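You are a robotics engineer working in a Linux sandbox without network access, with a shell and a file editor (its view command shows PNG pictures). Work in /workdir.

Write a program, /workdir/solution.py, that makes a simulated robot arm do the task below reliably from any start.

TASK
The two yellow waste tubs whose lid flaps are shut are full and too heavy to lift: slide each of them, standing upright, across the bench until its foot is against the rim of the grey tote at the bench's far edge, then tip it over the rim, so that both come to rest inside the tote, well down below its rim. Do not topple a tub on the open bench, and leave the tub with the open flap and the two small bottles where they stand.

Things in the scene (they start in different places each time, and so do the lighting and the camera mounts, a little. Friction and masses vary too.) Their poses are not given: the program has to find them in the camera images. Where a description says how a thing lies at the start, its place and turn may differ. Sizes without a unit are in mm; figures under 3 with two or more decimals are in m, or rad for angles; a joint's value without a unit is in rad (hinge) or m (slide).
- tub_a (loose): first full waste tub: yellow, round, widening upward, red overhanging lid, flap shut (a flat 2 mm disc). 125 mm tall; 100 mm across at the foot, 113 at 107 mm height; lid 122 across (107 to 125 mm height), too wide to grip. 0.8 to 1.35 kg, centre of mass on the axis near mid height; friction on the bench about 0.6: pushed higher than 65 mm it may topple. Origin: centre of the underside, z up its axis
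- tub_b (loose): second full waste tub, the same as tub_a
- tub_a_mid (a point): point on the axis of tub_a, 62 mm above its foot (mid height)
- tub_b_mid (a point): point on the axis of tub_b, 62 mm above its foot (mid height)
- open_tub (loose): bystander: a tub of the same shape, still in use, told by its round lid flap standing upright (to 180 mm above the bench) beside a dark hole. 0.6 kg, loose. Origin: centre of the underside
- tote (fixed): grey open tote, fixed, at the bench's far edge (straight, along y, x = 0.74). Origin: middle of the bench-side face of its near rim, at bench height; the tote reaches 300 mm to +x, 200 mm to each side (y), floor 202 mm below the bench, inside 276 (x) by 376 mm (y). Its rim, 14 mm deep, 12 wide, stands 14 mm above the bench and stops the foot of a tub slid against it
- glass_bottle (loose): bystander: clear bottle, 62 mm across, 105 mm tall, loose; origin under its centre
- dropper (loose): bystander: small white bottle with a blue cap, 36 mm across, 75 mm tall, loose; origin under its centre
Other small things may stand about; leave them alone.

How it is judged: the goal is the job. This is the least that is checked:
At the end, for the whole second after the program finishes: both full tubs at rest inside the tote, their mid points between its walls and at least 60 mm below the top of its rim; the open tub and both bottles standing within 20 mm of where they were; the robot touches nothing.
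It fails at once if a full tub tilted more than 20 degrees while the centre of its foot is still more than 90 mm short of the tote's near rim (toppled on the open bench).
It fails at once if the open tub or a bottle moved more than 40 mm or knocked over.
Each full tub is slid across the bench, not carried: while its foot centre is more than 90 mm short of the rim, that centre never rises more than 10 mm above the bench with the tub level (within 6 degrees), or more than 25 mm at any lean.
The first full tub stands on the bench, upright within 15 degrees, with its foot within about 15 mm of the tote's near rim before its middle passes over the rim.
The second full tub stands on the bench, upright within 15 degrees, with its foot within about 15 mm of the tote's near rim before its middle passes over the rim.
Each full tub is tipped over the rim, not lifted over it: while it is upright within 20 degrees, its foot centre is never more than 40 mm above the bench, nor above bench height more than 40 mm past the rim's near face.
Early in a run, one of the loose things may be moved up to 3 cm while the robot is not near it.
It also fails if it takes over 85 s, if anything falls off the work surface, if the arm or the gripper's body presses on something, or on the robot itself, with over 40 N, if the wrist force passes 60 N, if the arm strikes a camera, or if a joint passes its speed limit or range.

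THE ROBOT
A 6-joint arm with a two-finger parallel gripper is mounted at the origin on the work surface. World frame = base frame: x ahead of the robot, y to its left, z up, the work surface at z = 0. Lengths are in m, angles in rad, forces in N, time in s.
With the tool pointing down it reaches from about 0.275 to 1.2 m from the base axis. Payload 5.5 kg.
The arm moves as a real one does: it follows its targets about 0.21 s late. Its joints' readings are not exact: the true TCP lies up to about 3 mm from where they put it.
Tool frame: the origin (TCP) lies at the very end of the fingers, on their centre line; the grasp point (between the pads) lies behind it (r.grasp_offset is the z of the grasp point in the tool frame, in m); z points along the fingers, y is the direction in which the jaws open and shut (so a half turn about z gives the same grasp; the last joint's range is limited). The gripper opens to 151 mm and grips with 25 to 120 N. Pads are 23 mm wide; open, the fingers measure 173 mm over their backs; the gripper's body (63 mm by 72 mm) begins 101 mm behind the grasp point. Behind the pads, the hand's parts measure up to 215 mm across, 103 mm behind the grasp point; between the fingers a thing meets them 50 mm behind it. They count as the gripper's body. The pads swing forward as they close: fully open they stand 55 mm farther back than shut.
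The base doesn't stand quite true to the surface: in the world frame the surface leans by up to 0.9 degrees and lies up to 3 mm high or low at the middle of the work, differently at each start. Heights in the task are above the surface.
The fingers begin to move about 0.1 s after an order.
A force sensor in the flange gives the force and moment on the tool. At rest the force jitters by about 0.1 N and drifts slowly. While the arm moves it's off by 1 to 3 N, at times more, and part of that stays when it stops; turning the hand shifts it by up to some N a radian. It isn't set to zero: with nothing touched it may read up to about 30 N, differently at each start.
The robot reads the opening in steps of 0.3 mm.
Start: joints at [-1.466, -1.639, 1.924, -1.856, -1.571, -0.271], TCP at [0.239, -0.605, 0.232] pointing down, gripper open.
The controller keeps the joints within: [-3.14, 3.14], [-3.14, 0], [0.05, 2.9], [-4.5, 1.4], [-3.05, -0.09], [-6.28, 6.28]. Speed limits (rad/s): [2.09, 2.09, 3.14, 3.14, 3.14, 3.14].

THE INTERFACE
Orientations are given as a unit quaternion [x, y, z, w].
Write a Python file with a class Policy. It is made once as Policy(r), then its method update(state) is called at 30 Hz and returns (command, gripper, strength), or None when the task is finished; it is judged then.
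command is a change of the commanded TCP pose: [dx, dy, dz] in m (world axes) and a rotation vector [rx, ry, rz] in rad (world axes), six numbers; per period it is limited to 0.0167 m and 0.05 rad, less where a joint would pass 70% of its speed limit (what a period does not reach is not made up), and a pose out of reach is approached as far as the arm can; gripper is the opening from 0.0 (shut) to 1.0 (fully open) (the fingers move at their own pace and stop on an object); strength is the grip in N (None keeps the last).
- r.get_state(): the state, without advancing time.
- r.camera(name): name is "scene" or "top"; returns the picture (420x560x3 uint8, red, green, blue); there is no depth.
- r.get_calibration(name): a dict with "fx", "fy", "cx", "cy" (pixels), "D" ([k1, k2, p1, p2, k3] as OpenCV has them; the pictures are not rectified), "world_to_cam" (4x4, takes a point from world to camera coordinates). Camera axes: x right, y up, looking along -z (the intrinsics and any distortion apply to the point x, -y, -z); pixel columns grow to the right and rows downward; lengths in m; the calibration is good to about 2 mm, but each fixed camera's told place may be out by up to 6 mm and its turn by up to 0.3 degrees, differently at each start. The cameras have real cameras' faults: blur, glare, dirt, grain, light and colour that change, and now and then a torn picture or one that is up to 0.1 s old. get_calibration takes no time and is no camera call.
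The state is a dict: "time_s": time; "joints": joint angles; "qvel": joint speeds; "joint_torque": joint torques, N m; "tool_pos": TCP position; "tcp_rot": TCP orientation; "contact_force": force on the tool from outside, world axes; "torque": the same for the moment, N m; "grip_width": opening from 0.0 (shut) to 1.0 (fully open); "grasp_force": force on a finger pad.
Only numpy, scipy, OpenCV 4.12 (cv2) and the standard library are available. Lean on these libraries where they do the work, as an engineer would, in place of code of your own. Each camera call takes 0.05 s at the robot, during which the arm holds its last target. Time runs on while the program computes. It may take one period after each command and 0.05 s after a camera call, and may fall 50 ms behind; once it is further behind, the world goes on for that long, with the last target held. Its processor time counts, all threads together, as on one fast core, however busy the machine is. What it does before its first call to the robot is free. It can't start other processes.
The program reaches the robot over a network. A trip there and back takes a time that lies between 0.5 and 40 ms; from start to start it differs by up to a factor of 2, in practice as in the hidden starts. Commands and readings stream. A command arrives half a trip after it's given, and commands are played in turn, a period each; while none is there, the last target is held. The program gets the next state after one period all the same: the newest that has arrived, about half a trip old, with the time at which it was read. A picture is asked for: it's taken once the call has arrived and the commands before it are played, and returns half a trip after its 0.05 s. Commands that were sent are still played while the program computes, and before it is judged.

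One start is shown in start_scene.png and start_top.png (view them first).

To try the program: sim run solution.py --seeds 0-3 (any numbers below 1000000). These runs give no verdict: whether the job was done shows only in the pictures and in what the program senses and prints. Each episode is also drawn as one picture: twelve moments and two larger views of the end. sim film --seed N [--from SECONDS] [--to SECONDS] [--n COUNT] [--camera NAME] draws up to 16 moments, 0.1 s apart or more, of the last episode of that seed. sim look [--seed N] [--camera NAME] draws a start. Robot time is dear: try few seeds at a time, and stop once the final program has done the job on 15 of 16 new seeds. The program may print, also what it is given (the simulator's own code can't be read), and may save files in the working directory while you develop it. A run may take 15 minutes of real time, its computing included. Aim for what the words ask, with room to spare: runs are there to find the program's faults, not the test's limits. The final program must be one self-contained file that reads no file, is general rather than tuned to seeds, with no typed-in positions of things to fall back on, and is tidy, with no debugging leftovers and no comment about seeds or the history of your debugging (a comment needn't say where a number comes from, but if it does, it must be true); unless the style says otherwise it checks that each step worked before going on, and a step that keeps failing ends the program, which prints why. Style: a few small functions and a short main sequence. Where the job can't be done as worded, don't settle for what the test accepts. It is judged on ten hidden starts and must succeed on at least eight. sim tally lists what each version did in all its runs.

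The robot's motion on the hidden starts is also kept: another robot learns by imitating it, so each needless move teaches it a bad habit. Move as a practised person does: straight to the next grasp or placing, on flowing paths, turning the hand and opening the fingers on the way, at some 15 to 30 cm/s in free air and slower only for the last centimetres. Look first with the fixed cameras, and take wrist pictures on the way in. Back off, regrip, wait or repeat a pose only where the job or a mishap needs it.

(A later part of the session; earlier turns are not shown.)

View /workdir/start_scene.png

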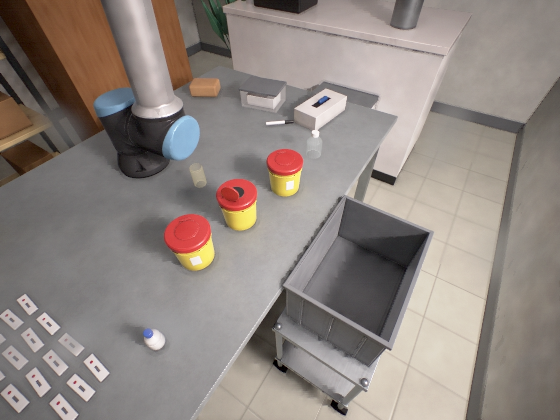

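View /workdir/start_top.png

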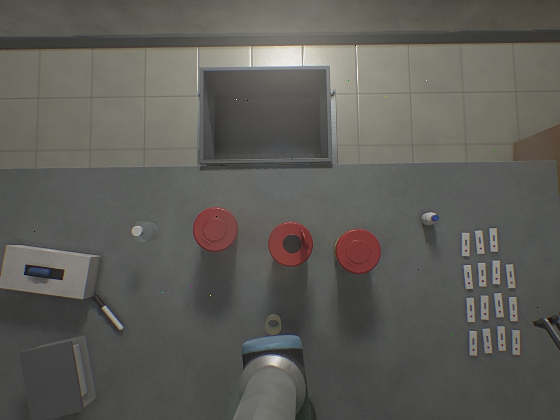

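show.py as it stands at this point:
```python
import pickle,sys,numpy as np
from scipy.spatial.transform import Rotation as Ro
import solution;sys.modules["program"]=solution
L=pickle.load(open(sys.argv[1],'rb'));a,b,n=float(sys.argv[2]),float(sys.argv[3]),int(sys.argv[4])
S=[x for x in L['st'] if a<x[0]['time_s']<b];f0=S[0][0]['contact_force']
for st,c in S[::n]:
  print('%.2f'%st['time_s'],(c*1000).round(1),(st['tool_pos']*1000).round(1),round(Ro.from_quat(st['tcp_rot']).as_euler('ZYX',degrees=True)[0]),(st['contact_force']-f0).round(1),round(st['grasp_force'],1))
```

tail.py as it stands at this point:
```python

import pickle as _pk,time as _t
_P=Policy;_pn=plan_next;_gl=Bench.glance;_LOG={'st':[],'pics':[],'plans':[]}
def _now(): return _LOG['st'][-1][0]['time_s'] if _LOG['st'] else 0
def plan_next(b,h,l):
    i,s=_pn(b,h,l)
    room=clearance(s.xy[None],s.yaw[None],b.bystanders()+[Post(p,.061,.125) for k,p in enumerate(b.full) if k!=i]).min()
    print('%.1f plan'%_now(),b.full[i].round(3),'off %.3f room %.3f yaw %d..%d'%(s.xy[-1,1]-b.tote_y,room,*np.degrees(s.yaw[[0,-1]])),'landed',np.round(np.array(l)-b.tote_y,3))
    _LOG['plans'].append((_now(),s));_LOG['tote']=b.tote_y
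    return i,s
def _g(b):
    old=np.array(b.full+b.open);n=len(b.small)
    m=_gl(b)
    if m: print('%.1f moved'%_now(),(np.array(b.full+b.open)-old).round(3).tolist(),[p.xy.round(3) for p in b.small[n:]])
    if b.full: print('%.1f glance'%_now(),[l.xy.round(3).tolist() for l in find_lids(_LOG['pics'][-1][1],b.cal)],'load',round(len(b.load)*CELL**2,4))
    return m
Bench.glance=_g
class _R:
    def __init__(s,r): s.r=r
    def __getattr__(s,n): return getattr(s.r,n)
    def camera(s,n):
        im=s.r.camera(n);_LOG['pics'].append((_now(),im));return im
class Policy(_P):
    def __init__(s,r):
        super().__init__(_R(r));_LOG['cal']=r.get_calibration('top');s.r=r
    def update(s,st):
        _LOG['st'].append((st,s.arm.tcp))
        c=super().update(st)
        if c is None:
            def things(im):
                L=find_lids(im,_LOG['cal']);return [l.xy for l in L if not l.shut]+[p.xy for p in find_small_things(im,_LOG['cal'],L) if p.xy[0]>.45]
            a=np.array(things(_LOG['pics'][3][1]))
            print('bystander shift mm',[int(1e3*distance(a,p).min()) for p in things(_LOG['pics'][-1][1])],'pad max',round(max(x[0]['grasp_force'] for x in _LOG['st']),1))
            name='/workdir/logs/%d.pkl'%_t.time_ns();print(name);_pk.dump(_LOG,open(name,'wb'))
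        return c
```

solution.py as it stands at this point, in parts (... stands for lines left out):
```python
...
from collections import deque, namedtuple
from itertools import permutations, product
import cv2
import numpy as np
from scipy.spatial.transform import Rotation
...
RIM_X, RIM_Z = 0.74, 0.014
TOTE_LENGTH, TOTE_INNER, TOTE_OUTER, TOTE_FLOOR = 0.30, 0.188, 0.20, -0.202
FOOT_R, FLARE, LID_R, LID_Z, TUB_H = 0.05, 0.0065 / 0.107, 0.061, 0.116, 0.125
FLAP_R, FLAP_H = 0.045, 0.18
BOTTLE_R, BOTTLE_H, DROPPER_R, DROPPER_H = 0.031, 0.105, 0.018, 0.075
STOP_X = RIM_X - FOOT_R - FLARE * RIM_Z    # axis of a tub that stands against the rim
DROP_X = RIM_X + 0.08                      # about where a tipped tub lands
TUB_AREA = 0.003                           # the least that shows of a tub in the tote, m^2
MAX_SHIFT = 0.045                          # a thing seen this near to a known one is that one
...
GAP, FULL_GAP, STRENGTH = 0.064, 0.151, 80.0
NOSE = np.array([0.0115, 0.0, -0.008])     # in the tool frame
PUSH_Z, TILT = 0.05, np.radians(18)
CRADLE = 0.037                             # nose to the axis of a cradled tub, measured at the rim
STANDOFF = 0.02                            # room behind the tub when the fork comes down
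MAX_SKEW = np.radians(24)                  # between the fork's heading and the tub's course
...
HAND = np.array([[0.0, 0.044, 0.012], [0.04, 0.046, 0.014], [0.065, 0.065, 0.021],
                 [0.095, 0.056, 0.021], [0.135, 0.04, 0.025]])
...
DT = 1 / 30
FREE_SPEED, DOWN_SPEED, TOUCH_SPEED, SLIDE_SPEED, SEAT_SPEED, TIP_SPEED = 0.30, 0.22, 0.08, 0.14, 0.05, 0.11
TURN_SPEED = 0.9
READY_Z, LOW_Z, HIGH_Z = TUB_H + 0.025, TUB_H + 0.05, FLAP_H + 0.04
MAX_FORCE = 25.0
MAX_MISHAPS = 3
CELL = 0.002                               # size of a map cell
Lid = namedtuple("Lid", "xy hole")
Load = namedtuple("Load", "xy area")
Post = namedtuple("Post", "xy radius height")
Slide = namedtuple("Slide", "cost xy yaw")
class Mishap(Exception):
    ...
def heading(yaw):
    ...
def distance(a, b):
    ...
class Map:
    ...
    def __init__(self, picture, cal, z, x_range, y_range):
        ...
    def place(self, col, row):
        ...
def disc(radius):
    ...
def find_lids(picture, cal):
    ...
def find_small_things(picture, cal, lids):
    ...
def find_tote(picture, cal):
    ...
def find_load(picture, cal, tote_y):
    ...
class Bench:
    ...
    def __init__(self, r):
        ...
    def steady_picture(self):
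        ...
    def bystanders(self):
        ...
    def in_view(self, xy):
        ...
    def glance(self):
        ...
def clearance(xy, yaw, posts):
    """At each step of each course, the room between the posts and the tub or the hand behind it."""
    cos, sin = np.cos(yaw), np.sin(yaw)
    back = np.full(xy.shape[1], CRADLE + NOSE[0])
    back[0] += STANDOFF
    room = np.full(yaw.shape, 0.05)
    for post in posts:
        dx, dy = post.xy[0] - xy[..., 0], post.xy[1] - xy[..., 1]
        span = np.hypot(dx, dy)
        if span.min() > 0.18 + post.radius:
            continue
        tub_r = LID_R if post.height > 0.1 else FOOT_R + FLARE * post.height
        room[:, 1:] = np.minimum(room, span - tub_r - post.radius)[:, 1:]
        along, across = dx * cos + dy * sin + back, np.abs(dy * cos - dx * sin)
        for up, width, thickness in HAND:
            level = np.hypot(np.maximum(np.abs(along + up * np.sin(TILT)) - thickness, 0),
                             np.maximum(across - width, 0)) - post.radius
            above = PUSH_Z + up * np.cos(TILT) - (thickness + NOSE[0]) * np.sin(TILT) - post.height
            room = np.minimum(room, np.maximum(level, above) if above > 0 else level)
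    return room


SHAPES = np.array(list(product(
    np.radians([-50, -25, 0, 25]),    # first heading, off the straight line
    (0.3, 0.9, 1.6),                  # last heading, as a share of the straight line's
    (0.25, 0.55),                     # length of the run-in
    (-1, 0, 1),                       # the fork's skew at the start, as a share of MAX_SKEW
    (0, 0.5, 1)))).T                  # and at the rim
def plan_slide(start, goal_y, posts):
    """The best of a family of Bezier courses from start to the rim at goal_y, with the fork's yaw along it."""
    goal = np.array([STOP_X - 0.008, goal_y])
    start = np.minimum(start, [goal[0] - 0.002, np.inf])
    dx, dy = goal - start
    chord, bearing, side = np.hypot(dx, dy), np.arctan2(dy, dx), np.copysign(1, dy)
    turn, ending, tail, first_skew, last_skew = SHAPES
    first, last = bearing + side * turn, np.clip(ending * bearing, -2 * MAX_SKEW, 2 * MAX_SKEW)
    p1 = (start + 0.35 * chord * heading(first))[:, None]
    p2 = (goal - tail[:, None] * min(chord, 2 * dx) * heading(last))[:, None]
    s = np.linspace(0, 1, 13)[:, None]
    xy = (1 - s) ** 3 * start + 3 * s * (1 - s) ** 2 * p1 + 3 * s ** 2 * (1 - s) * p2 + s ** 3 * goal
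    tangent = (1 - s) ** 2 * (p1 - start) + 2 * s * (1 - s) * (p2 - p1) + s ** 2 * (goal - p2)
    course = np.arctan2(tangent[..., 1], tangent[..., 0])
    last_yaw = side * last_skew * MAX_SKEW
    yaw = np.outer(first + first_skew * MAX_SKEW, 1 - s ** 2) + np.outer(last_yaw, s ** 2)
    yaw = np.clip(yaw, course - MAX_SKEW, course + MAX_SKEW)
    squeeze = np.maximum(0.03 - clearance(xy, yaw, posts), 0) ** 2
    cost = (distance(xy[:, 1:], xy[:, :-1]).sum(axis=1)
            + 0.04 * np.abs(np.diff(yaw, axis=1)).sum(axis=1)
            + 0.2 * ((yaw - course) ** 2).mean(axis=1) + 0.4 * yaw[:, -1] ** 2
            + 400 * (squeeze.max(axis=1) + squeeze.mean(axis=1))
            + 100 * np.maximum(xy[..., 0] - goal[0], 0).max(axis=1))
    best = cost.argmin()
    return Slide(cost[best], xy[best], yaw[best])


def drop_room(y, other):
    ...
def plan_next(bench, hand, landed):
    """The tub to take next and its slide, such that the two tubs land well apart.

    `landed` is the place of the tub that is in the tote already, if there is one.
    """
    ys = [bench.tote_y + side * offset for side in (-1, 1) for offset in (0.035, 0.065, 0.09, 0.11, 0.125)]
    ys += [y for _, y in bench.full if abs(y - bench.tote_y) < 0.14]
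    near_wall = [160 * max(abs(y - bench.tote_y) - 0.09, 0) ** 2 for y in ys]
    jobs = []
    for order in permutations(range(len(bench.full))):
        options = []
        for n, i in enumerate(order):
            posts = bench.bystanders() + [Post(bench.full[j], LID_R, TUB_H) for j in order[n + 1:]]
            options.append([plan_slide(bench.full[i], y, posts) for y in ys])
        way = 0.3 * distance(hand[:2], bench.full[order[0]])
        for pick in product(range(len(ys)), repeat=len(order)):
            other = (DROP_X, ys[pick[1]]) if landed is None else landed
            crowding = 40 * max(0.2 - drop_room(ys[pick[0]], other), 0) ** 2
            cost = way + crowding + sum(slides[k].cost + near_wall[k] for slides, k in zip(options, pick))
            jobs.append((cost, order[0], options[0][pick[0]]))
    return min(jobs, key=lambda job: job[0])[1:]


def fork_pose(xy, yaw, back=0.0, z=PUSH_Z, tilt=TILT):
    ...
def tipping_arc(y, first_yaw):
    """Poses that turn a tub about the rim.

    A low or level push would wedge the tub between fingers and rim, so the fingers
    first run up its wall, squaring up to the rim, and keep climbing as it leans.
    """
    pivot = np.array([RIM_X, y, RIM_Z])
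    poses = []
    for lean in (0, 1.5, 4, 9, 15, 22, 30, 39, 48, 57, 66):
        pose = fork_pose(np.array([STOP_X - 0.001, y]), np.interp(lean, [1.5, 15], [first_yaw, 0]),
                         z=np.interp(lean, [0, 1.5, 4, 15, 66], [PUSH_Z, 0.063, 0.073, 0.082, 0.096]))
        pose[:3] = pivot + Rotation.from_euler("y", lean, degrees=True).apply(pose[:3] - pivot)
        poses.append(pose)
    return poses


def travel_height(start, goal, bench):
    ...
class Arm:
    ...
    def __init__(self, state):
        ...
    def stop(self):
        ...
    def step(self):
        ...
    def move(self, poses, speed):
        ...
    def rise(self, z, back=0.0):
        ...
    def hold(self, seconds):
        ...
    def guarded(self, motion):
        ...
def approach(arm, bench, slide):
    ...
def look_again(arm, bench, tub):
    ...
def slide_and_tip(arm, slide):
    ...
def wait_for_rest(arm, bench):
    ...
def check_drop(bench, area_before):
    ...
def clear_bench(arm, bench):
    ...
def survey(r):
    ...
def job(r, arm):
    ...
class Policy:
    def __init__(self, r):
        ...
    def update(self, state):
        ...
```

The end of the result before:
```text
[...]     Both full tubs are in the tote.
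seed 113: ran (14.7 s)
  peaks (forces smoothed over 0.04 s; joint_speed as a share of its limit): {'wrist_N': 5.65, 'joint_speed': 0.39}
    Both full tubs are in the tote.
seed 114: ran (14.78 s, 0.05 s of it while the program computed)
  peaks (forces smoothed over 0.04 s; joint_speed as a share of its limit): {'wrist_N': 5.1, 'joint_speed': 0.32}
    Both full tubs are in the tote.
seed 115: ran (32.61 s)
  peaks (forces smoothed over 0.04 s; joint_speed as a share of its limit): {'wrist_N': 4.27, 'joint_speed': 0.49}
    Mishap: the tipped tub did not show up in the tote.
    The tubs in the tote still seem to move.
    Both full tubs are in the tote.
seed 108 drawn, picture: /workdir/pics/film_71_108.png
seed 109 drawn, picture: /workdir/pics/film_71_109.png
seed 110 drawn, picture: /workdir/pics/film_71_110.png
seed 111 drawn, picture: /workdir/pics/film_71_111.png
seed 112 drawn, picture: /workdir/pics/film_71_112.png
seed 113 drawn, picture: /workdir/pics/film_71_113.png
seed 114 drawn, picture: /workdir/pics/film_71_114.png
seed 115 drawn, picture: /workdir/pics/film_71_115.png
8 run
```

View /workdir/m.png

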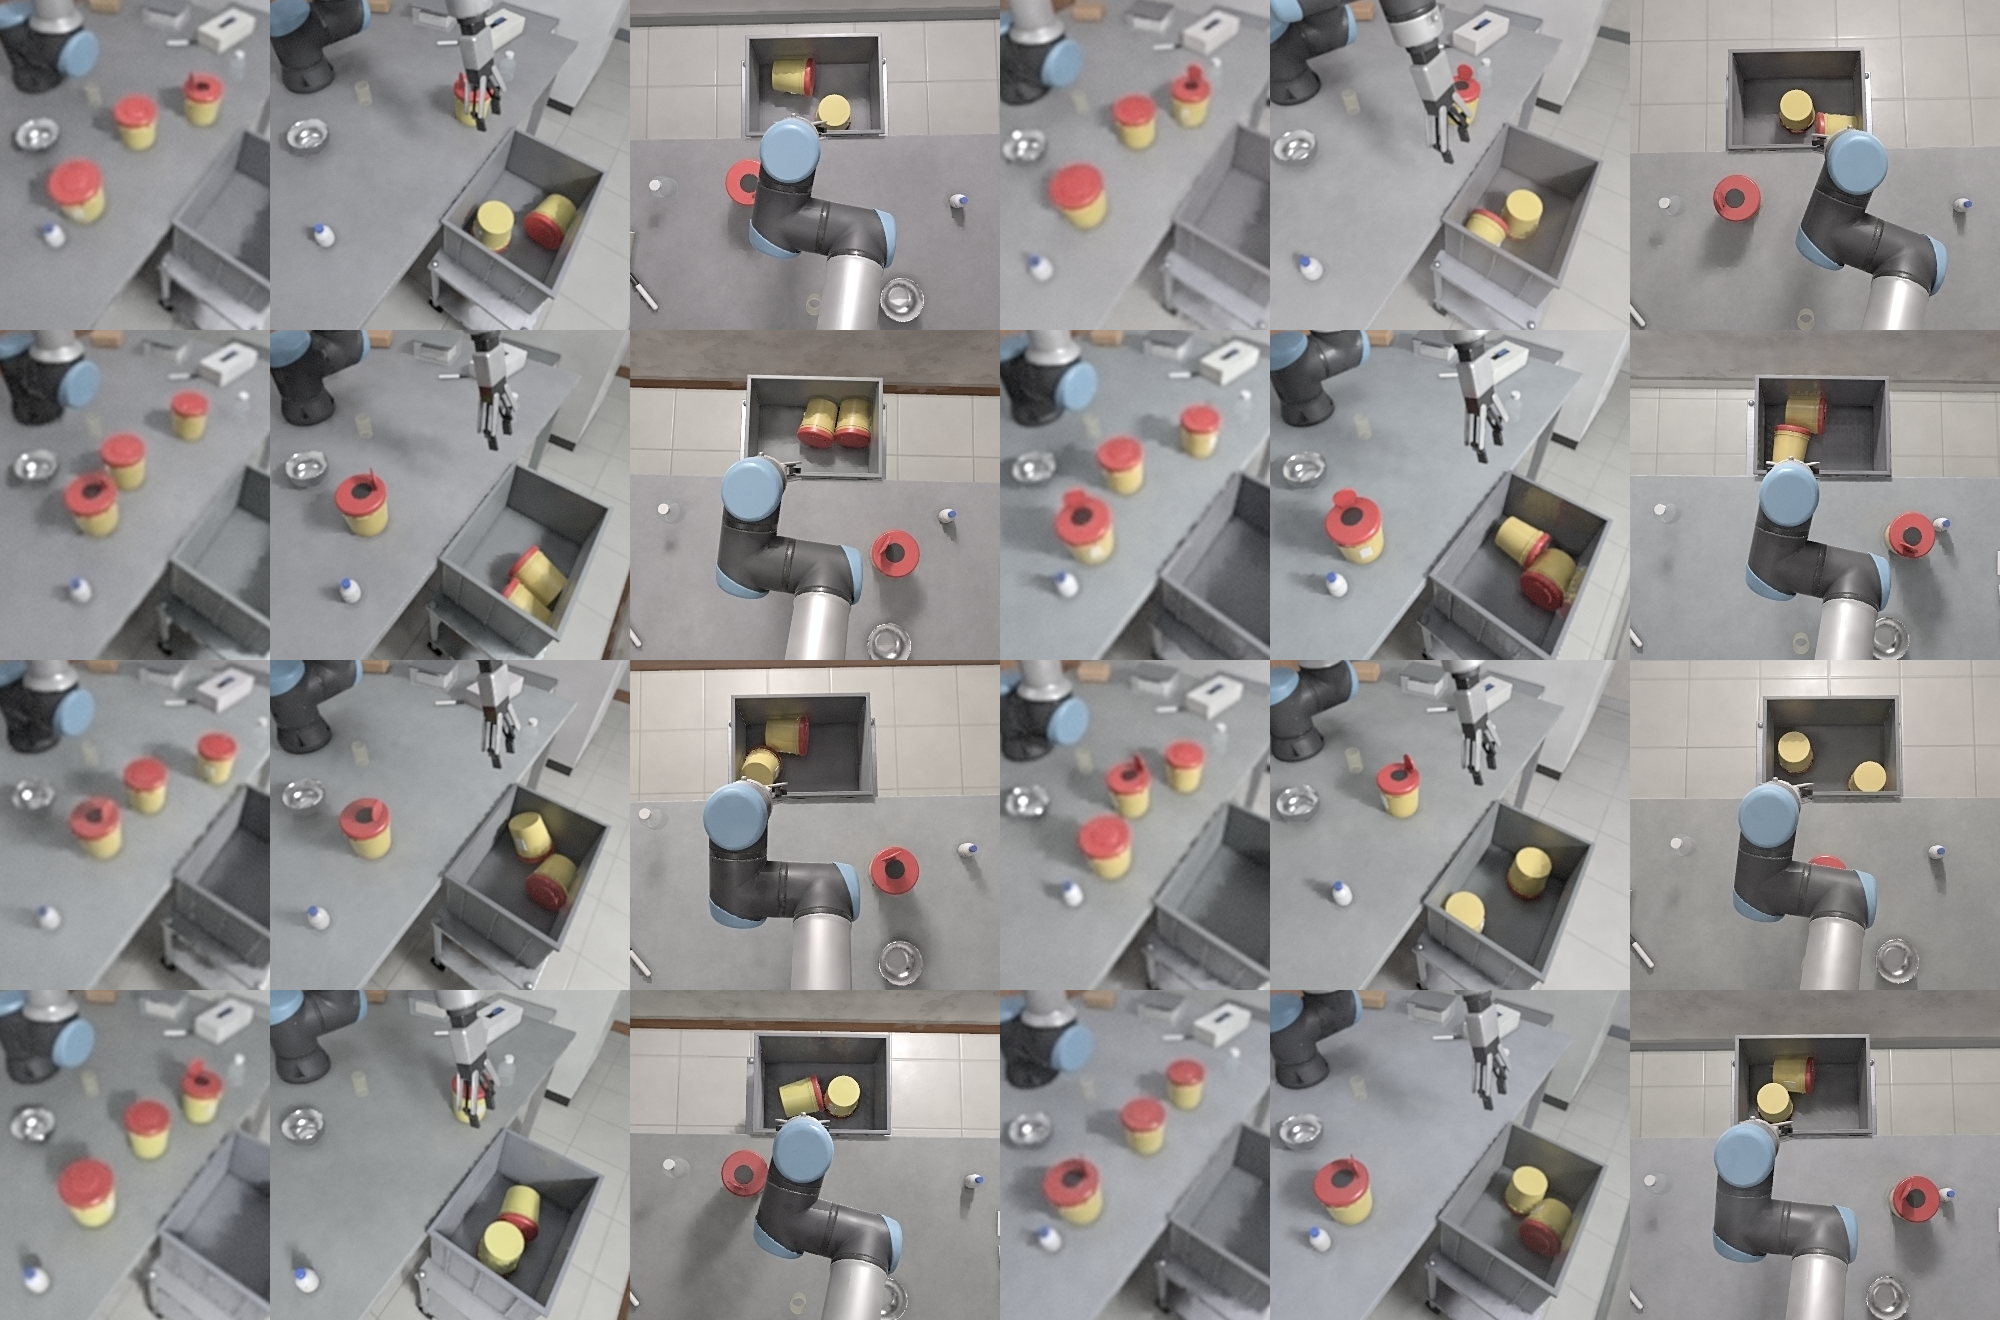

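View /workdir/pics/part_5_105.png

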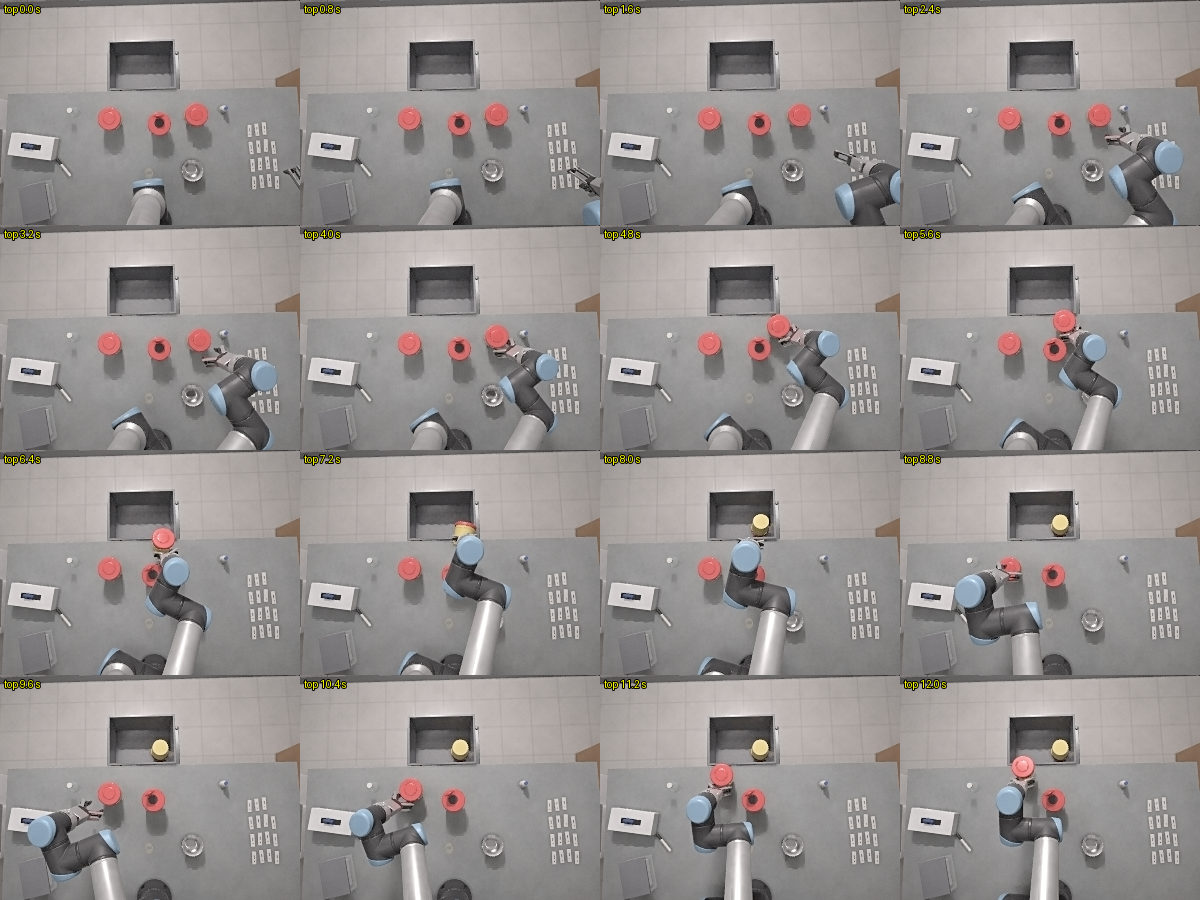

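```bash
cd /workdir; sed -i "s/np.round(np.array(l)-b.tote_y,3)/l,'tote',round(b.tote_y,3),'open',b.open/; s/round(len(b.load)\*CELL\*\*2,4)/b.load/" tail.py; cat solution.py tail.py > dev.py; sim run dev.py --seeds 105; sim run dev.py --seeds 115;  sim film --seed 105 --from 4.6 --to 6.2 --n 12; python3 show.py $(ls logs/*|tail -2|head -1) 4.2 6.2 2
```

View /workdir/pics/part_6_105.png

```text
seed 105: stopped at 14.98 s: the program stopped with an error, or used up its computing time (14.98 s, 0.11 s of it while the program computed)
  peaks (forces smoothed over 0.04 s; joint_speed as a share of its limit): {'wrist_N': 5.61, 'joint_speed': 0.37}
  printed:
    Traceback (most recent call last):
      File "/workdir/dev.py", line 517, in update
        a=np.array(things(_LOG['pics'][3][1]))
                   ~~~~~~^^^^^^^^^^^^^^^^^^^^
      File "/workdir/dev.py", line 516, in things
        L=find_lids(im,_LOG['cal']);return [l.xy for l in L if not l.shut]+[p.xy for p in find_small_things(im,_LOG['cal'],L) if p.xy[0]>.45]
                                                                   ^^^^^^
    AttributeError: 'Lid' object has no attribute 'shut'
    0.0 plan [ 0.586 -0.226] off -0.125 room -0.028 yaw 33..24 landed None tote 0.06 open [array([ 0.542, -0.03 ])]
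    2.5 moved [[0.0, 0.0], [-0.004, -0.018], [0.0, 0.0]] []
    2.5 glance [[0.542, -0.03], [0.576, 0.232], [0.582, -0.244]] load Load(xy=array([ 0.805, -0.14 ]), area=4e-06)
    2.5 glance [[0.542, -0.03], [0.576, 0.232], [0.582, -0.244]] load Load(xy=array([ 0.805, -0.14 ]), area=4e-06)
    2.5 plan [ 0.582 -0.244] off -0.125 room -0.028 yaw 35..24 landed None tote 0.06 open [array([ 0.542, -0.03 ])]
    7.3 plan [0.576 0.232] off 0.090 room 0.050 yaw -37..0 landed (0.82, np.float64(-0.06499999999999978)) tote 0.06 open [array([ 0.542, -0.03 ])]
    9.2 moved [[0.0, 0.0], [-0.006, 0.032]] []
    9.2 glance [[0.536, 0.002], [0.576, 0.232]] load Load(xy=array([ 0.91450864, -0.04478059]), area=0.012032)
    9.2 glance [[0.536, 0.002], [0.576, 0.232]] load Load(xy=array([ 0.91474908, -0.04491536]), area=0.011956)
    9.2 plan [0.576 0.232] off 0.090 room 0.039 yaw -37..0 landed [ 0.91474908 -0.04491536] tote 0.06 open [array([0.536, 0.002])]
    Both full tubs are in the tote.
seed 105 drawn, picture: /workdir/pics/film_72_105.png
1 run
seed 115: stopped at 31.31 s: the program stopped with an error, or used up its computing time (31.31 s)
  peaks (forces smoothed over 0.04 s; joint_speed as a share of its limit): {'wrist_N': 4.27, 'joint_speed': 0.49}
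  printed:
    Traceback (most recent call last):
      File "/workdir/dev.py", line 517, in update
        a=np.array(things(_LOG['pics'][3][1]))
                   ~~~~~~^^^^^^^^^^^^^^^^^^^^
      File "/workdir/dev.py", line 516, in things
        L=find_lids(im,_LOG['cal']);return [l.xy for l in L if not l.shut]+[p.xy for p in find_small_things(im,_LOG['cal'],L) if p.xy[0]>.45]
                                                                   ^^^^^^
    AttributeError: 'Lid' object has no attribute 'shut'
    0.0 plan [ 0.542 -0.024] off -0.090 room 0.050 yaw -22..0 landed None tote 0.008 open [array([ 0.544, -0.284])]
    2.7 moved [[-0.006, -0.016], [0.0, 0.0], [0.0, 0.0]] []
    2.7 glance [[0.544, -0.284], [0.534, 0.2], [0.536, -0.04]] load Load(xy=array([ 0.805, -0.192]), area=4e-06)
    2.7 glance [[0.544, -0.284], [0.534, 0.2], [0.534, -0.04]] load Load(xy=array([ 0.805, -0.192]), area=4e-06)
    2.7 plan [ 0.536 -0.04 ] off -0.090 room 0.050 yaw -16..0 landed None tote 0.008 open [array([ 0.544, -0.284])]
    6.8 plan [0.534 0.2  ] off 0.090 room 0.050 yaw -34..0 landed (0.82, np.float64(-0.08199999999999982)) tote 0.008 open [array([ 0.544, -0.284])]
    8.7 glance [[0.544, -0.284], [0.534, 0.2]] load Load(xy=array([0.95403978, 0.03359945]), area=0.0029159999999999998)
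    Mishap: the tipped tub did not show up in the tote.
    12.6 plan [0.534 0.2  ] off 0.090 room 0.050 yaw -34..0 landed [0.9544686  0.03582609] tote 0.008 open [array([ 0.544, -0.284])]
    16.1 glance [[0.544, -0.284], [0.536, 0.2]] load Load(xy=array([0.95378649, 0.03523747]), area=0.003672)
    The tubs in the tote still seem to move.
    Both full tubs are in the tote.
seed 115 drawn, picture: /workdir/pics/film_73_115.png
1 run
picture: /workdir/pics/part_6_105.png
4.22 [ 628.8 -315.7   92.4] [ 626.6 -326.3  127.5] 65 [0. 0. 0.] 0.0
4.29 [ 631.  -311.7   78.3] [ 626.9 -323.5  118.4] 64 [-0.9 -0.6  0.8] 0.0
4.36 [ 633.2 -307.4   64.6] [ 627.9 -320.3  107.3] 63 [-0.7 -0.4  0.4] 0.0
4.42 [ 635.5 -303.1   53.4] [ 629.4 -316.8   94.8] 63 [-0.6  0.1 -0.1] 0.0
4.49 [ 637.9 -298.7   45.5] [ 631.2 -312.9   82. ] 62 [-0.1  0.6  0.5] 0.0
4.56 [ 640.3 -294.1   40.6] [ 633.1 -308.7   69.9] 62 [-0.4  0.2 -0.7] 0.0
4.62 [ 642.7 -289.3   38.8] [ 635.1 -304.5   59.7] 62 [ 0.4  0.5 -0.5] 0.0
4.69 [ 644.7 -283.4   38.8] [ 637.3 -300.1   51.7] 62 [-0.1 -0.5 -0.9] 0.0
4.76 [ 646.4 -276.4   38.8] [ 639.5 -295.3   46.2] 62 [-0.6 -1.2 -1.8] 0.0
4.83 [ 647.7 -268.5   38.8] [ 641.6 -290.    42.9] 62 [-1.1 -1.8  0.8] 1.6
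4.89 [ 648.5 -259.5   38.8] [ 643.9 -284.7   41.4] 62 [ 0.5 -3.6  2.4] 1.5
4.96 [ 649.2 -250.2   38.8] [ 645.7 -277.9   40.5] 62 [ 0.4 -4.   2.1] 1.5
5.03 [ 649.8 -240.9   38.8] [ 647.1 -270.3   39.9] 62 [-1.5 -3.3  2. ] 1.6
5.09 [ 650.3 -231.6   38.8] [ 648.2 -261.9   39.6] 63 [-0.9 -3.2  2.9] 1.7
5.16 [ 650.8 -222.3   38.8] [ 649.1 -253.2   39.5] 63 [-0.6 -3.5  2.9] 1.7
5.22 [ 651.3 -213.    38.8] [ 649.9 -244.2   39.4] 63 [ 0.5 -3.8  3.2] 1.7
5.29 [ 651.8 -203.6   38.8] [ 650.6 -235.1   39.3] 63 [ 0.  -3.3  2.2] 1.6
5.36 [ 652.2 -194.3   38.8] [ 651.2 -225.8   39.3] 63 [-0.4 -3.3  3.1] 1.6
5.42 [ 652.6 -185.    38.8] [ 651.7 -216.6   39.3] 63 [-0.8 -3.   2.2] 1.6
5.49 [ 653.  -175.7   38.8] [ 652.2 -207.3   39.3] 63 [-0.6 -2.9  3.1] 1.7
5.56 [ 653.4 -166.3   38.8] [ 652.6 -197.9   39.3] 63 [ 0.5 -3.5  3. ] 1.6
5.62 [ 653.8 -157.    38.8] [ 653.1 -188.6   39.3] 63 [-0.2 -3.2  2.6] 1.7
5.69 [ 654.1 -147.7   38.8] [ 653.5 -179.3   39.3] 63 [ 0.3 -3.4  3.1] 1.6
5.76 [ 654.5 -138.3   38.8] [ 653.9 -170.    39.3] 63 [-0.2 -3.7  2.6] 1.7
5.83 [ 654.7 -128.9   38.8] [ 654.3 -160.6   39.3] 63 [-0.6 -3.4  2.8] 1.6
5.89 [ 654.7 -119.7   38.8] [ 654.5 -151.2   39.2] 63 [-1.1 -3.1  2.5] 1.6
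5.96 [ 654.4 -111.2   38.8] [ 654.9 -141.9   39.2] 62 [ 0.1 -2.6  3.6] 1.6
6.03 [ 653.6 -103.7   38.8] [ 655.1 -132.7   39.2] 61 [-0.  -2.2  2.9] 1.6
6.09 [652.5 -97.7  38.8] [ 655.  -123.8   39.2] 60 [-1.  -2.4  2.7] 1.5
6.16 [651.3 -93.2  38.8] [ 654.7 -115.6   39.2] 59 [-0.8 -2.5  2.6] 1.5
```

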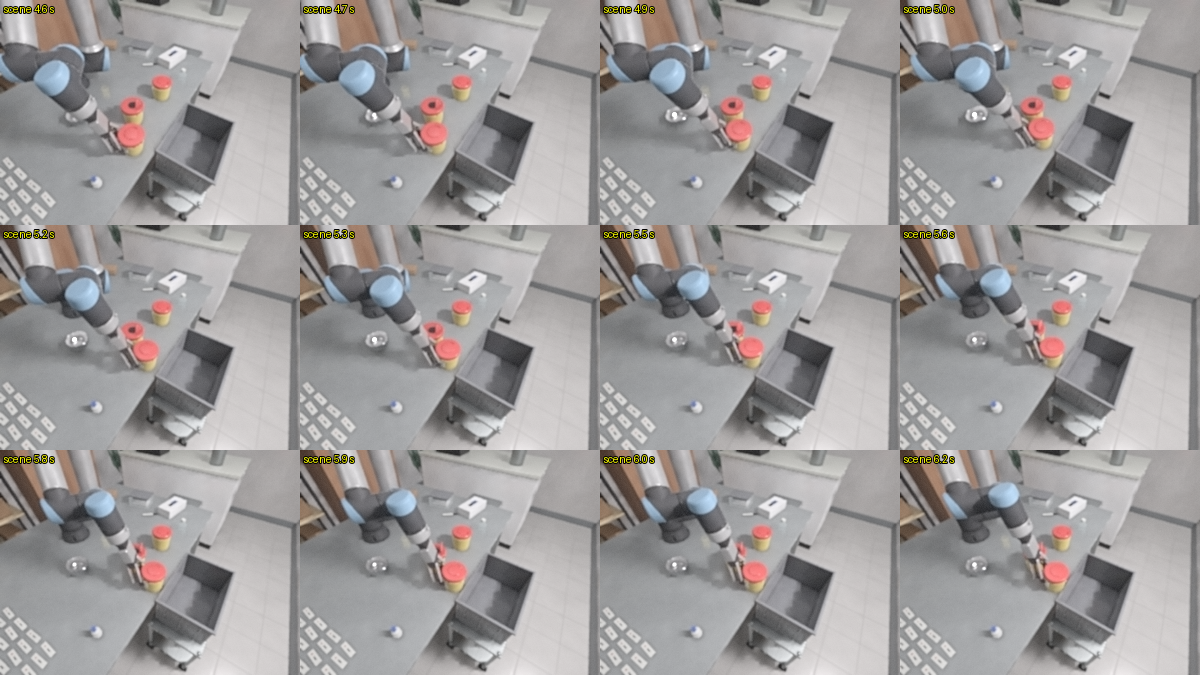

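```bash
cd /workdir; sed -i 's/if not l.shut/if l.hole>.4/' tail.py; cp solution.py v1.py; python3 - <<'E'
s=open('solution.py').read()
def rep(a,b):
    global s
    assert s.count(a)==1,a
    s=s.replace(a,b)
rep("    (0, 0.5, 1)))).T                  # and at the rim","    (0, 0.5, 1, 1.6, 2.3)))).T        # its yaw at the rim, likewise")
rep("-2 * MAX_SKEW, 2 * MAX_SKEW)","-3 * MAX_SKEW, 3 * MAX_SKEW)")
rep("first_skew, last_skew =","first_skew, rim_yaw =")
rep("side * last_skew *","side * rim_yaw *")
rep("0.11, 0.125)]","0.11, 0.125, 0.14)]")
rep("(0, 1.5, 4, 9, 15, 22, 30, 39, 48, 57, 66)","(0, 1.5, 3, 5, 9, 15, 22, 30, 39, 48, 57, 66)")
rep("[1.5, 15], [first_yaw, 0]","[3, 22], [first_yaw, 0]")
rep("[0, 1.5, 4, 15, 66], [PUSH_Z, 0.063, 0.073, 0.082, 0.096]","[0, 3, 5, 66], [PUSH_Z, 0.074, 0.081, 0.097]")
rep("""first run up its wall, squaring up to the rim, and keep climbing as it leans.""","""first run up its wall and keep climbing as it leans. The fork squares up to the
    rim once its knuckles are above the other lids.""")
open('solution.py','w').write(s)
E
cat > t3.py <<'E'
import numpy as np,solution as S,time
rng=np.random.default_rng(0)
class B:
    bystanders=S.Bench.bystanders
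def pose_room(p,posts):
    r=1;c,s=np.cos(p[3]),np.sin(p[3])
    for q in posts:
        dx,dy=q.xy-p[:2];al=dx*c+dy*s+S.NOSE[0];ac=abs(dy*c-dx*s)
        for up,w,t in S.HAND:
            lv=np.hypot(max(abs(al+up*np.sin(S.TILT))-t,0),max(ac-w,0))-q.radius
            ab=p[2]+up*np.cos(S.TILT)-(t+S.NOSE[0])*np.sin(S.TILT)-q.height
            r=min(r,max(lv,ab) if ab>0 else lv)
    return r
R=[]
for k in range(150):
    b=B();b.tote_y=rng.uniform(0,.06);b.open=[np.array([rng.uniform(.5,.56),rng.uniform(-.05,.04)])]
    b.full=[np.array([rng.uniform(.5,.65),rng.uniform(-.29,-.2)]),np.array([rng.uniform(.49,.6),rng.uniform(.2,.32)])];b.small=[]
    t=time.process_time();i,sl=S.plan_next(b,np.array([.24,-.6]),None);t=time.process_time()-t
    P=b.bystanders();room=S.clearance(sl.xy[None],sl.yaw[None],P).min()
    A=np.array(S.tipping_arc(sl.xy[-1,1],sl.yaw[-1]));A=np.concatenate([np.linspace(A[j],A[j+1],4) for j in range(7)])
    R.append((room,min(pose_room(p,P[:1]) for p in A),min(pose_room(p,P[1:]) for p in A),np.degrees(sl.yaw[-1]),sl.xy[-1,1]-b.tote_y,*b.open[0],b.tote_y,t))
R=np.array(R);np.set_printoptions(suppress=True,precision=3,linewidth=150)
print(R[np.argsort(R[:,:2].min(1))][list(range(16))+list(range(20,150,10))]);print((R[:,:3]<0).mean(0),(R[:,:3]<-.01).mean(0))
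E
python3 t3.py; sed 's/import numpy as np,solution as S/import numpy as np,v1 as S/' t3.py > t3b.py; python3 t3b.py | tail -1
```

```text
[[ 0.009  0.016  0.016  0.    -0.11   0.512 -0.047  0.039  0.064]
 [ 0.009  0.014  0.009 55.2   -0.125  0.551 -0.043  0.034  0.069]
 [ 0.011  0.015  0.009 55.2   -0.125  0.554 -0.035  0.038  0.07 ]
 [ 0.011  0.016  0.012 55.2   -0.125  0.547 -0.028  0.05   0.103]
 [ 0.011  0.015  0.016 38.4   -0.125  0.556 -0.015  0.034  0.072]
 [ 0.012  0.019  0.019  0.    -0.11   0.509 -0.041  0.055  0.065]
 [ 0.012  0.015  0.008 55.2   -0.125  0.557 -0.009  0.06   0.102]
 [ 0.013  0.016  0.018 55.2   -0.11   0.536 -0.047  0.027  0.066]
 [ 0.014  0.016  0.019 55.2   -0.11   0.533 -0.03   0.047  0.097]
 [ 0.014  0.017  0.02  38.4   -0.125  0.55  -0.034  0.016  0.107]
 [ 0.014  0.016  0.026 55.2   -0.11   0.521 -0.035  0.06   0.098]
 [ 0.015  0.016  0.009 55.2   -0.125  0.559 -0.034  0.029  0.104]
 [ 0.015  0.017  0.016 55.2   -0.125  0.545 -0.035  0.04   0.066]
 [ 0.015  0.016  0.012 55.2   -0.125  0.552 -0.022  0.047  0.07 ]
 [ 0.015  0.017  0.02  43.062 -0.125  0.548 -0.029  0.027  0.102]
 [ 0.016  0.017  0.02  46.67  -0.11   0.543 -0.021  0.029  0.069]
 [ 0.016  0.016  0.021 55.2   -0.125  0.534 -0.042  0.046  0.099]
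 [ 0.018  0.022  0.038 24.    -0.11   0.525  0.025  0.049  0.104]
 [ 0.02   0.018  0.023 55.2   -0.11   0.535 -0.012  0.053  0.075]
 [ 0.021  0.019  0.027 41.706 -0.11   0.539 -0.026  0.014  0.072]
 [ 0.023  0.019  0.032 38.4   -0.11   0.536 -0.018  0.018  0.067]
 [ 0.02   0.027  0.03   0.    -0.09   0.501  0.028  0.058  0.102]
 [ 0.025  0.021  0.031 33.204 -0.11   0.552  0.03   0.044  0.069]
 [ 0.023  0.024  0.04  24.    -0.11   0.538  0.011  0.021  0.071]
 [ 0.027  0.024  0.039 24.    -0.11   0.548  0.025  0.027  0.069]
 [ 0.029  0.025  0.041 24.    -0.11   0.549  0.011  0.01   0.068]
 [ 0.027  0.033  0.044  0.    -0.11   0.505  0.009  0.022  0.072]
 [ 0.03   0.028  0.044 24.    -0.09   0.542  0.035  0.016  0.106]
 [ 0.029  0.032  0.048 24.    -0.11   0.529  0.002  0.011  0.07 ]]
[0. 0. 0.] [0. 0. 0.]
[0.28  0.193 0.08 ] [0.14  0.087 0.013]
```

```bash
cd /workdir; cat solution.py tail.py > dev.py; for s in 105 1 115; do sim run dev.py --seeds $s | grep -v drawn; done; sim film --seed 105 --from 4.6 --to 9.1 --n 16; python3 show.py $(ls logs/*|tail -3|head -1) 5 8.5 3; python3 - <<'E'
import pickle,sys,glob,cv2,numpy as np,solution as S
sys.modules['program']=S
L=pickle.load(open(sorted(glob.glob('/workdir/logs/*'))[-1],'rb'))
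im=L['pics'][5][1];v=S.Map(im,L['cal'],-.141,(.805,1.04),(L['tote']-.2,L['tote']+.2))
np.set_printoptions(linewidth=200)
print(v.rgb[::10,::10,0].astype(int));print((v.rgb[...,0]-v.rgb[...,2])[::10,::10].astype(int))
cv2.imwrite('m.png',cv2.resize(im[:210,140:420,::-1],None,fx=3,fy=3))
E
```

View /workdir/pics/part_7_105.png

View /workdir/m.png

```text
seed 105: ran (29.61 s, 0.11 s of it while the program computed)
  peaks (forces smoothed over 0.04 s; joint_speed as a share of its limit): {'wrist_N': 46.11, 'joint_speed': 0.42}
  printed:
    0.0 plan [ 0.586 -0.226] off -0.125 room 0.008 yaw 59..55 landed None tote 0.06 open [array([ 0.542, -0.03 ])]
    3.0 moved [[0.0, 0.0], [-0.004, -0.018], [0.0, 0.0]] []
    3.0 glance [[0.542, -0.03], [0.582, -0.244], [0.576, 0.232]] load Load(xy=array([ 0.805, -0.14 ]), area=4e-06)
    3.0 glance [[0.542, -0.03], [0.576, 0.232], [0.582, -0.244]] load Load(xy=array([ 0.805, -0.14 ]), area=4e-06)
    3.0 plan [ 0.582 -0.244] off -0.125 room 0.008 yaw 61..55 landed None tote 0.06 open [array([ 0.542, -0.03 ])]
    Mishap: the hand met something that does not give.
    10.4 plan [0.576 0.232] off 0.035 room 0.017 yaw -52..0 landed None tote 0.061 open [array([ 0.542, -0.03 ])]
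    14.1 glance [[0.542, -0.03], [0.576, 0.232], [0.694, -0.042]] load Load(xy=array([ 0.80970899, -0.05309524]), area=0.0007559999999999999)
    18.2 plan [ 0.694 -0.042] off 0.125 room 0.016 yaw 113..2 landed (0.82, np.float64(0.09600000000000022)) tote 0.061 open [array([ 0.542, -0.03 ])]
    20.9 glance [[0.542, -0.03], [0.694, -0.042]] load Load(xy=array([0.84945689, 0.02549109]), area=0.010995999999999999)
    Both full tubs are in the tote.
    bystander shift mm [0, 67, 0, 0] pad max 21.1
    /workdir/logs/1799222372918540396.pkl
1 run
seed 1: ran (36.66 s, 0.14 s of it while the program computed)
  peaks (forces smoothed over 0.04 s; joint_speed as a share of its limit): {'wrist_N': 52.08, 'joint_speed': 0.36}
  printed:
    0.0 plan [ 0.508 -0.212] off -0.110 room 0.020 yaw 42..44 landed None tote 0.058 open [array([0.528, 0.002])]
    2.7 glance [[0.528, 0.002], [0.508, -0.212], [0.568, 0.304]] load Load(xy=array([ 0.805, -0.142]), area=4e-06)
    Mishap: the hand met something that does not give.
    10.1 plan [ 0.682 -0.03 ] off -0.065 room 0.005 yaw 85..55 landed None tote 0.058 open [array([0.528, 0.002])]
    13.7 glance [[0.528, 0.002], [0.568, 0.304], [0.682, -0.03]] load Load(xy=array([ 0.805, -0.142]), area=4e-06)
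    Mishap: the hand met something that does not give.
    19.5 plan [0.686 0.018] off -0.065 room -0.007 yaw -84..-1 landed None tote 0.058 open [array([0.528, 0.002])]
    22.8 glance [[0.688, 0.016]] load Load(xy=array([0.807, 0.013]), area=0.000168)
    27.1 plan [0.568 0.304] off 0.110 room 0.021 yaw -1..-21 landed (0.82, np.float64(-0.006999999999999784)) tote 0.058 open [array([0.528, 0.002])]
    28.9 moved [[0.0, 0.0], [-0.018, -0.018]] []
    28.9 glance [[0.51, -0.016], [0.568, 0.304]] load Load(xy=array([ 0.85250128, -0.03924134]), area=0.012464)
    28.9 glance [[0.51, -0.016], [0.568, 0.304]] load Load(xy=array([ 0.85289544, -0.03940453]), area=0.012548)
    28.9 plan [0.568 0.304] off 0.090 room 0.021 yaw -5..-24 landed [ 0.85289544 -0.03940453] tote 0.058 open [array([ 0.51 , -0.016])]
    Both full tubs are in the tote.
    bystander shift mm [65, 1, 0] pad max 22.5
    /workdir/logs/1799222419695618020.pkl
1 run
seed 115: ran (15.39 s, 0.05 s of it while the program computed)
  peaks (forces smoothed over 0.04 s; joint_speed as a share of its limit): {'wrist_N': 4.16, 'joint_speed': 0.49}
  printed:
    0.0 plan [ 0.542 -0.024] off -0.090 room 0.050 yaw -22..0 landed None tote 0.008 open [array([ 0.544, -0.284])]
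    2.7 moved [[-0.006, -0.016], [0.0, 0.0], [0.0, 0.0]] []
    2.7 glance [[0.544, -0.284], [0.534, 0.2], [0.536, -0.04]] load Load(xy=array([ 0.805, -0.192]), area=4e-06)
    2.7 glance [[0.544, -0.284], [0.534, 0.2], [0.534, -0.04]] load Load(xy=array([ 0.805, -0.192]), area=4e-06)
    2.7 plan [ 0.536 -0.04 ] off -0.090 room 0.050 yaw -16..0 landed None tote 0.008 open [array([ 0.544, -0.284])]
    6.9 plan [0.534 0.2  ] off 0.090 room 0.050 yaw -34..0 landed (0.82, np.float64(-0.08199999999999982)) tote 0.008 open [array([ 0.544, -0.284])]
    8.8 glance [[0.544, -0.284], [0.534, 0.2]] load Load(xy=array([0.95967935, 0.01638043]), area=0.001472)
    Mishap: the tipped tub did not show up in the tote.
    Mishap: the tubs don't add up: 1 shut and 1 open ones are on the bench.
    Mishap: the tubs don't add up: 1 shut and 1 open ones are on the bench.
    Giving up after 3 mishaps.
    bystander shift mm [0, 0, 0] pad max 3.3
    /workdir/logs/1799222442077854719.pkl
1 run
picture: /workdir/pics/part_7_105.png
5.03 [ 618.5 -192.5   38.8] [ 603.1 -218.6   39.1] 60 [0. 0. 0.] 1.9
5.12 [ 625.1 -180.2   38.8] [ 610.5 -206.7   39.1] 59 [ 0.4  1.2 -1. ] 1.9
5.22 [ 631.2 -167.6   38.8] [ 617.6 -194.7   39.1] 59 [ 1.2  0.4 -0.9] 1.9
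5.33 [ 636.8 -154.7   38.8] [ 624.2 -182.3   39. ] 58 [ 0.4 -0.2 -2. ] 1.9
5.42 [ 641.8 -141.9   38.8] [ 630.3 -169.7   39. ] 58 [-0.  -0.1 -2.4] 1.8
5.53 [ 645.8 -131.2   38.8] [ 636. -157.   39.] 57 [ 0.5 -0.4 -1.4] 1.8
5.62 [ 648.5 -123.3   38.8] [ 640.8 -144.9   39. ] 57 [ 1.4  0.9 -2.7] 1.7
5.72 [ 650.3 -117.9   38.8] [ 644.7 -134.5   39. ] 56 [ 1.1  1.6 -3. ] 1.6
5.83 [ 651.8 -113.2   38.8] [ 647.6 -126.4   38.9] 56 [ 0.9  0.8 -2.8] 1.6
5.92 [ 653.3 -108.4   38.8] [ 649.7 -120.1   38.9] 56 [ 0.7  0.7 -2.7] 1.7
6.03 [ 655.7 -104.8   38.8] [ 651.5 -114.7   38.9] 56 [ 0.6  0.5 -2.8] 1.7
6.12 [ 658.8 -102.8   40.1] [ 653.4 -110.    38.9] 55 [ 0.4  0.6 -2.5] 1.7
6.22 [ 661.7 -102.3   44.9] [ 655.6 -106.4   39.2] 55 [ 0.7  1.5 -6. ] 1.5
6.33 [ 663.7 -102.3   53.4] [ 658.  -104.1   41.1] 55 [-0.   2.3 -7. ] 1.3
6.42 [ 664.5 -101.6   63.7] [ 660.5 -103.    46. ] 55 [ 0.1  3.3 -6.5] 1.2
6.53 [ 664.8 -100.1   71.9] [ 662.4 -102.4   53.6] 55 [ 0.1  2.  -6.5] 1.1
6.62 [664.4 -97.5  77.5] [ 663.7 -101.5   62. ] 53 [-0.1  1.7 -5.8] 1.1
6.72 [664.2 -94.5  81. ] [663.9 -99.8  69.3] 50 [-2.   3.2 -5.9] 1.7
6.83 [664.3 -91.3  83.9] [663.8 -97.4  74.8] 46 [-2.   2.8 -6.2] 1.6
6.92 [664.9 -87.9  86.8] [663.8 -94.6  79. ] 41 [-2.   4.2 -6.3] 1.6
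7.03 [665.7 -84.3  89.7] [664.  -91.5  82.4] 36 [-4.3  5.5 -3.8] 2.8
7.12 [667.1 -80.5  92.4] [664.3 -88.1  85.5] 31 [-11.1   4.8   2. ] 6.3
7.22 [668.9 -76.7  95.1] [665.1 -84.6  88.5] 26 [-23.    6.2  14.6] 13.0
7.33 [660.3 -86.9  92. ] [665.8 -81.7  91. ] 21 [-34.3  10.8  30.5] 21.1
7.42 [653.6 -90.2 104.5] [663.6 -83.   91.4] 21 [-3.4  8.7 -4.2] 2.3
7.53 [646.1 -93.9 126.9] [659.  -86.2  95.7] 23 [-1.4  7.4 -6.5] 1.2
7.62 [642.4 -95.7 155.9] [653.  -89.8 108. ] 24 [-0.7  7.3 -8.6] 1.3
7.72 [638.6 -98.8 183.3] [648.1 -93.  128.5] 25 [ 0.6  7.2 -5. ] 0.0
7.83 [ 629.5 -109.   201.3] [644.3 -96.2 153.7] 26 [ 0.7  8.5 -4.6] 0.0
7.92 [ 614.9 -126.5  209.8] [ 638.4 -102.   176.9] 25 [ 2.9  8.5 -2.1] 0.0
8.03 [ 596.4 -149.4  211.2] [ 628.7 -112.8  194. ] 23 [ 2.6  9.2 -1.6] 0.0
8.12 [ 577.8 -172.5  212.2] [ 614.8 -129.2  203.7] 20 [ 1.8  8.1 -3.6] 0.0
8.22 [ 559.2 -195.6  213.3] [ 598.2 -149.3  208.5] 17 [ 2.2  8.7 -3.9] 0.0
8.32 [ 540.6 -218.6  214.3] [ 580.5 -171.2  211.1] 13 [ 0.3  9.4 -4.4] 0.0
8.43 [ 522.1 -241.7  215.3] [ 562.2 -193.7  212.8] 8 [ 1.5  8.6 -2.7] 0.0
[[ 70  68  83  82  90  90  86  92  91  96  96 101 104 107 110 110 112 108 112 102]
 [ 68  66  79  82  86  86  90  90  88  92  97  96  97 101 101 103 109 106 106 105]
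 [ 72  62  67  74  78  77  80  80  77  75  77  83  92  97  98  98 100 104 105  96]
 [ 62  52  52  54  63  64  67  67  69  69  75  81  83  84  87  92  96  92  92 100]
 [ 73  47  60  60  58  66  63  68  65  71  72  80  82  81  87  91  89  89  93 100]
 [ 68  51  55  58  61  63  65  68  72  77  69  69  83  82  86  91  90  94  93 101]
 [ 71  49  54  60  61  62  64  65  83  82  95  98 106 104 107  88  88  94  92  98]
 [ 63  52  52  52  56  63  66  63  80  96 107 108 120 109 107  85  87  91  88  98]
 [ 66  53  56  53  51  56  61  58  85 110 117 118 112 114 113  83  88  92  91  97]
 [ 59  55  53  57  60  55  58  54  78  87  98 100 102 104 100  82  87  85  90  95]
 [ 59  49  50  50  52  58  51  57  72  76  84  92  91  96  93  79  83  85  90  92]
 [ 42  46  49  51  54  61  59  59  65  68  73  75  81  82  78  81  87  85  87  88]]
[[ 6  7  7  1  5  6  0  1  4  5  4  1  0  2  1  5  1  6  7  7]
 [ 1  1  4  6  4  2  5  9  3  2  6  7  5  6  4  4  3  4  5  8]
 [ 6  6  3  4  3  5  4  7  9  5  5  7  4  9  6  6  7  8  8  3]
 [ 0  3  1  0  6  4  4  3  4  2  7  5  7  2  5  7  5  1  1  5]
 [ 2 -2  0  6  0  7  0  7  1  4  4  9  6  2  5  4  6  0  6  8]
 [ 3  3  2  1  1  6  3  5  6 19  5  7  6  2  2  7  5  4 11  5]
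 [ 1  2  8  6  8  2  4  2 16 23 32  7 13 30 29  3  4  7  2  3]
 [ 0  1  2  3  0  6  2  4 13 39 39 30 32 33 28  1  8  4  3 10]
 [ 3  0  9  0  1  4  4  4 18 41 43 44 39 36 31  6  5  3  3  0]
 [ 0  7  3  5  4  2  0  3 15 25 35 33 32 28 22  8  6  0  7  4]
 [ 5  0  0  0  5  4  0  4 17 19 24 30 22 27 22  1  1  3  6  7]
 [ 6  0  6  5  5  9  3  1 11 15 13 14 13 12 11  3  6  4  4  2]]
```

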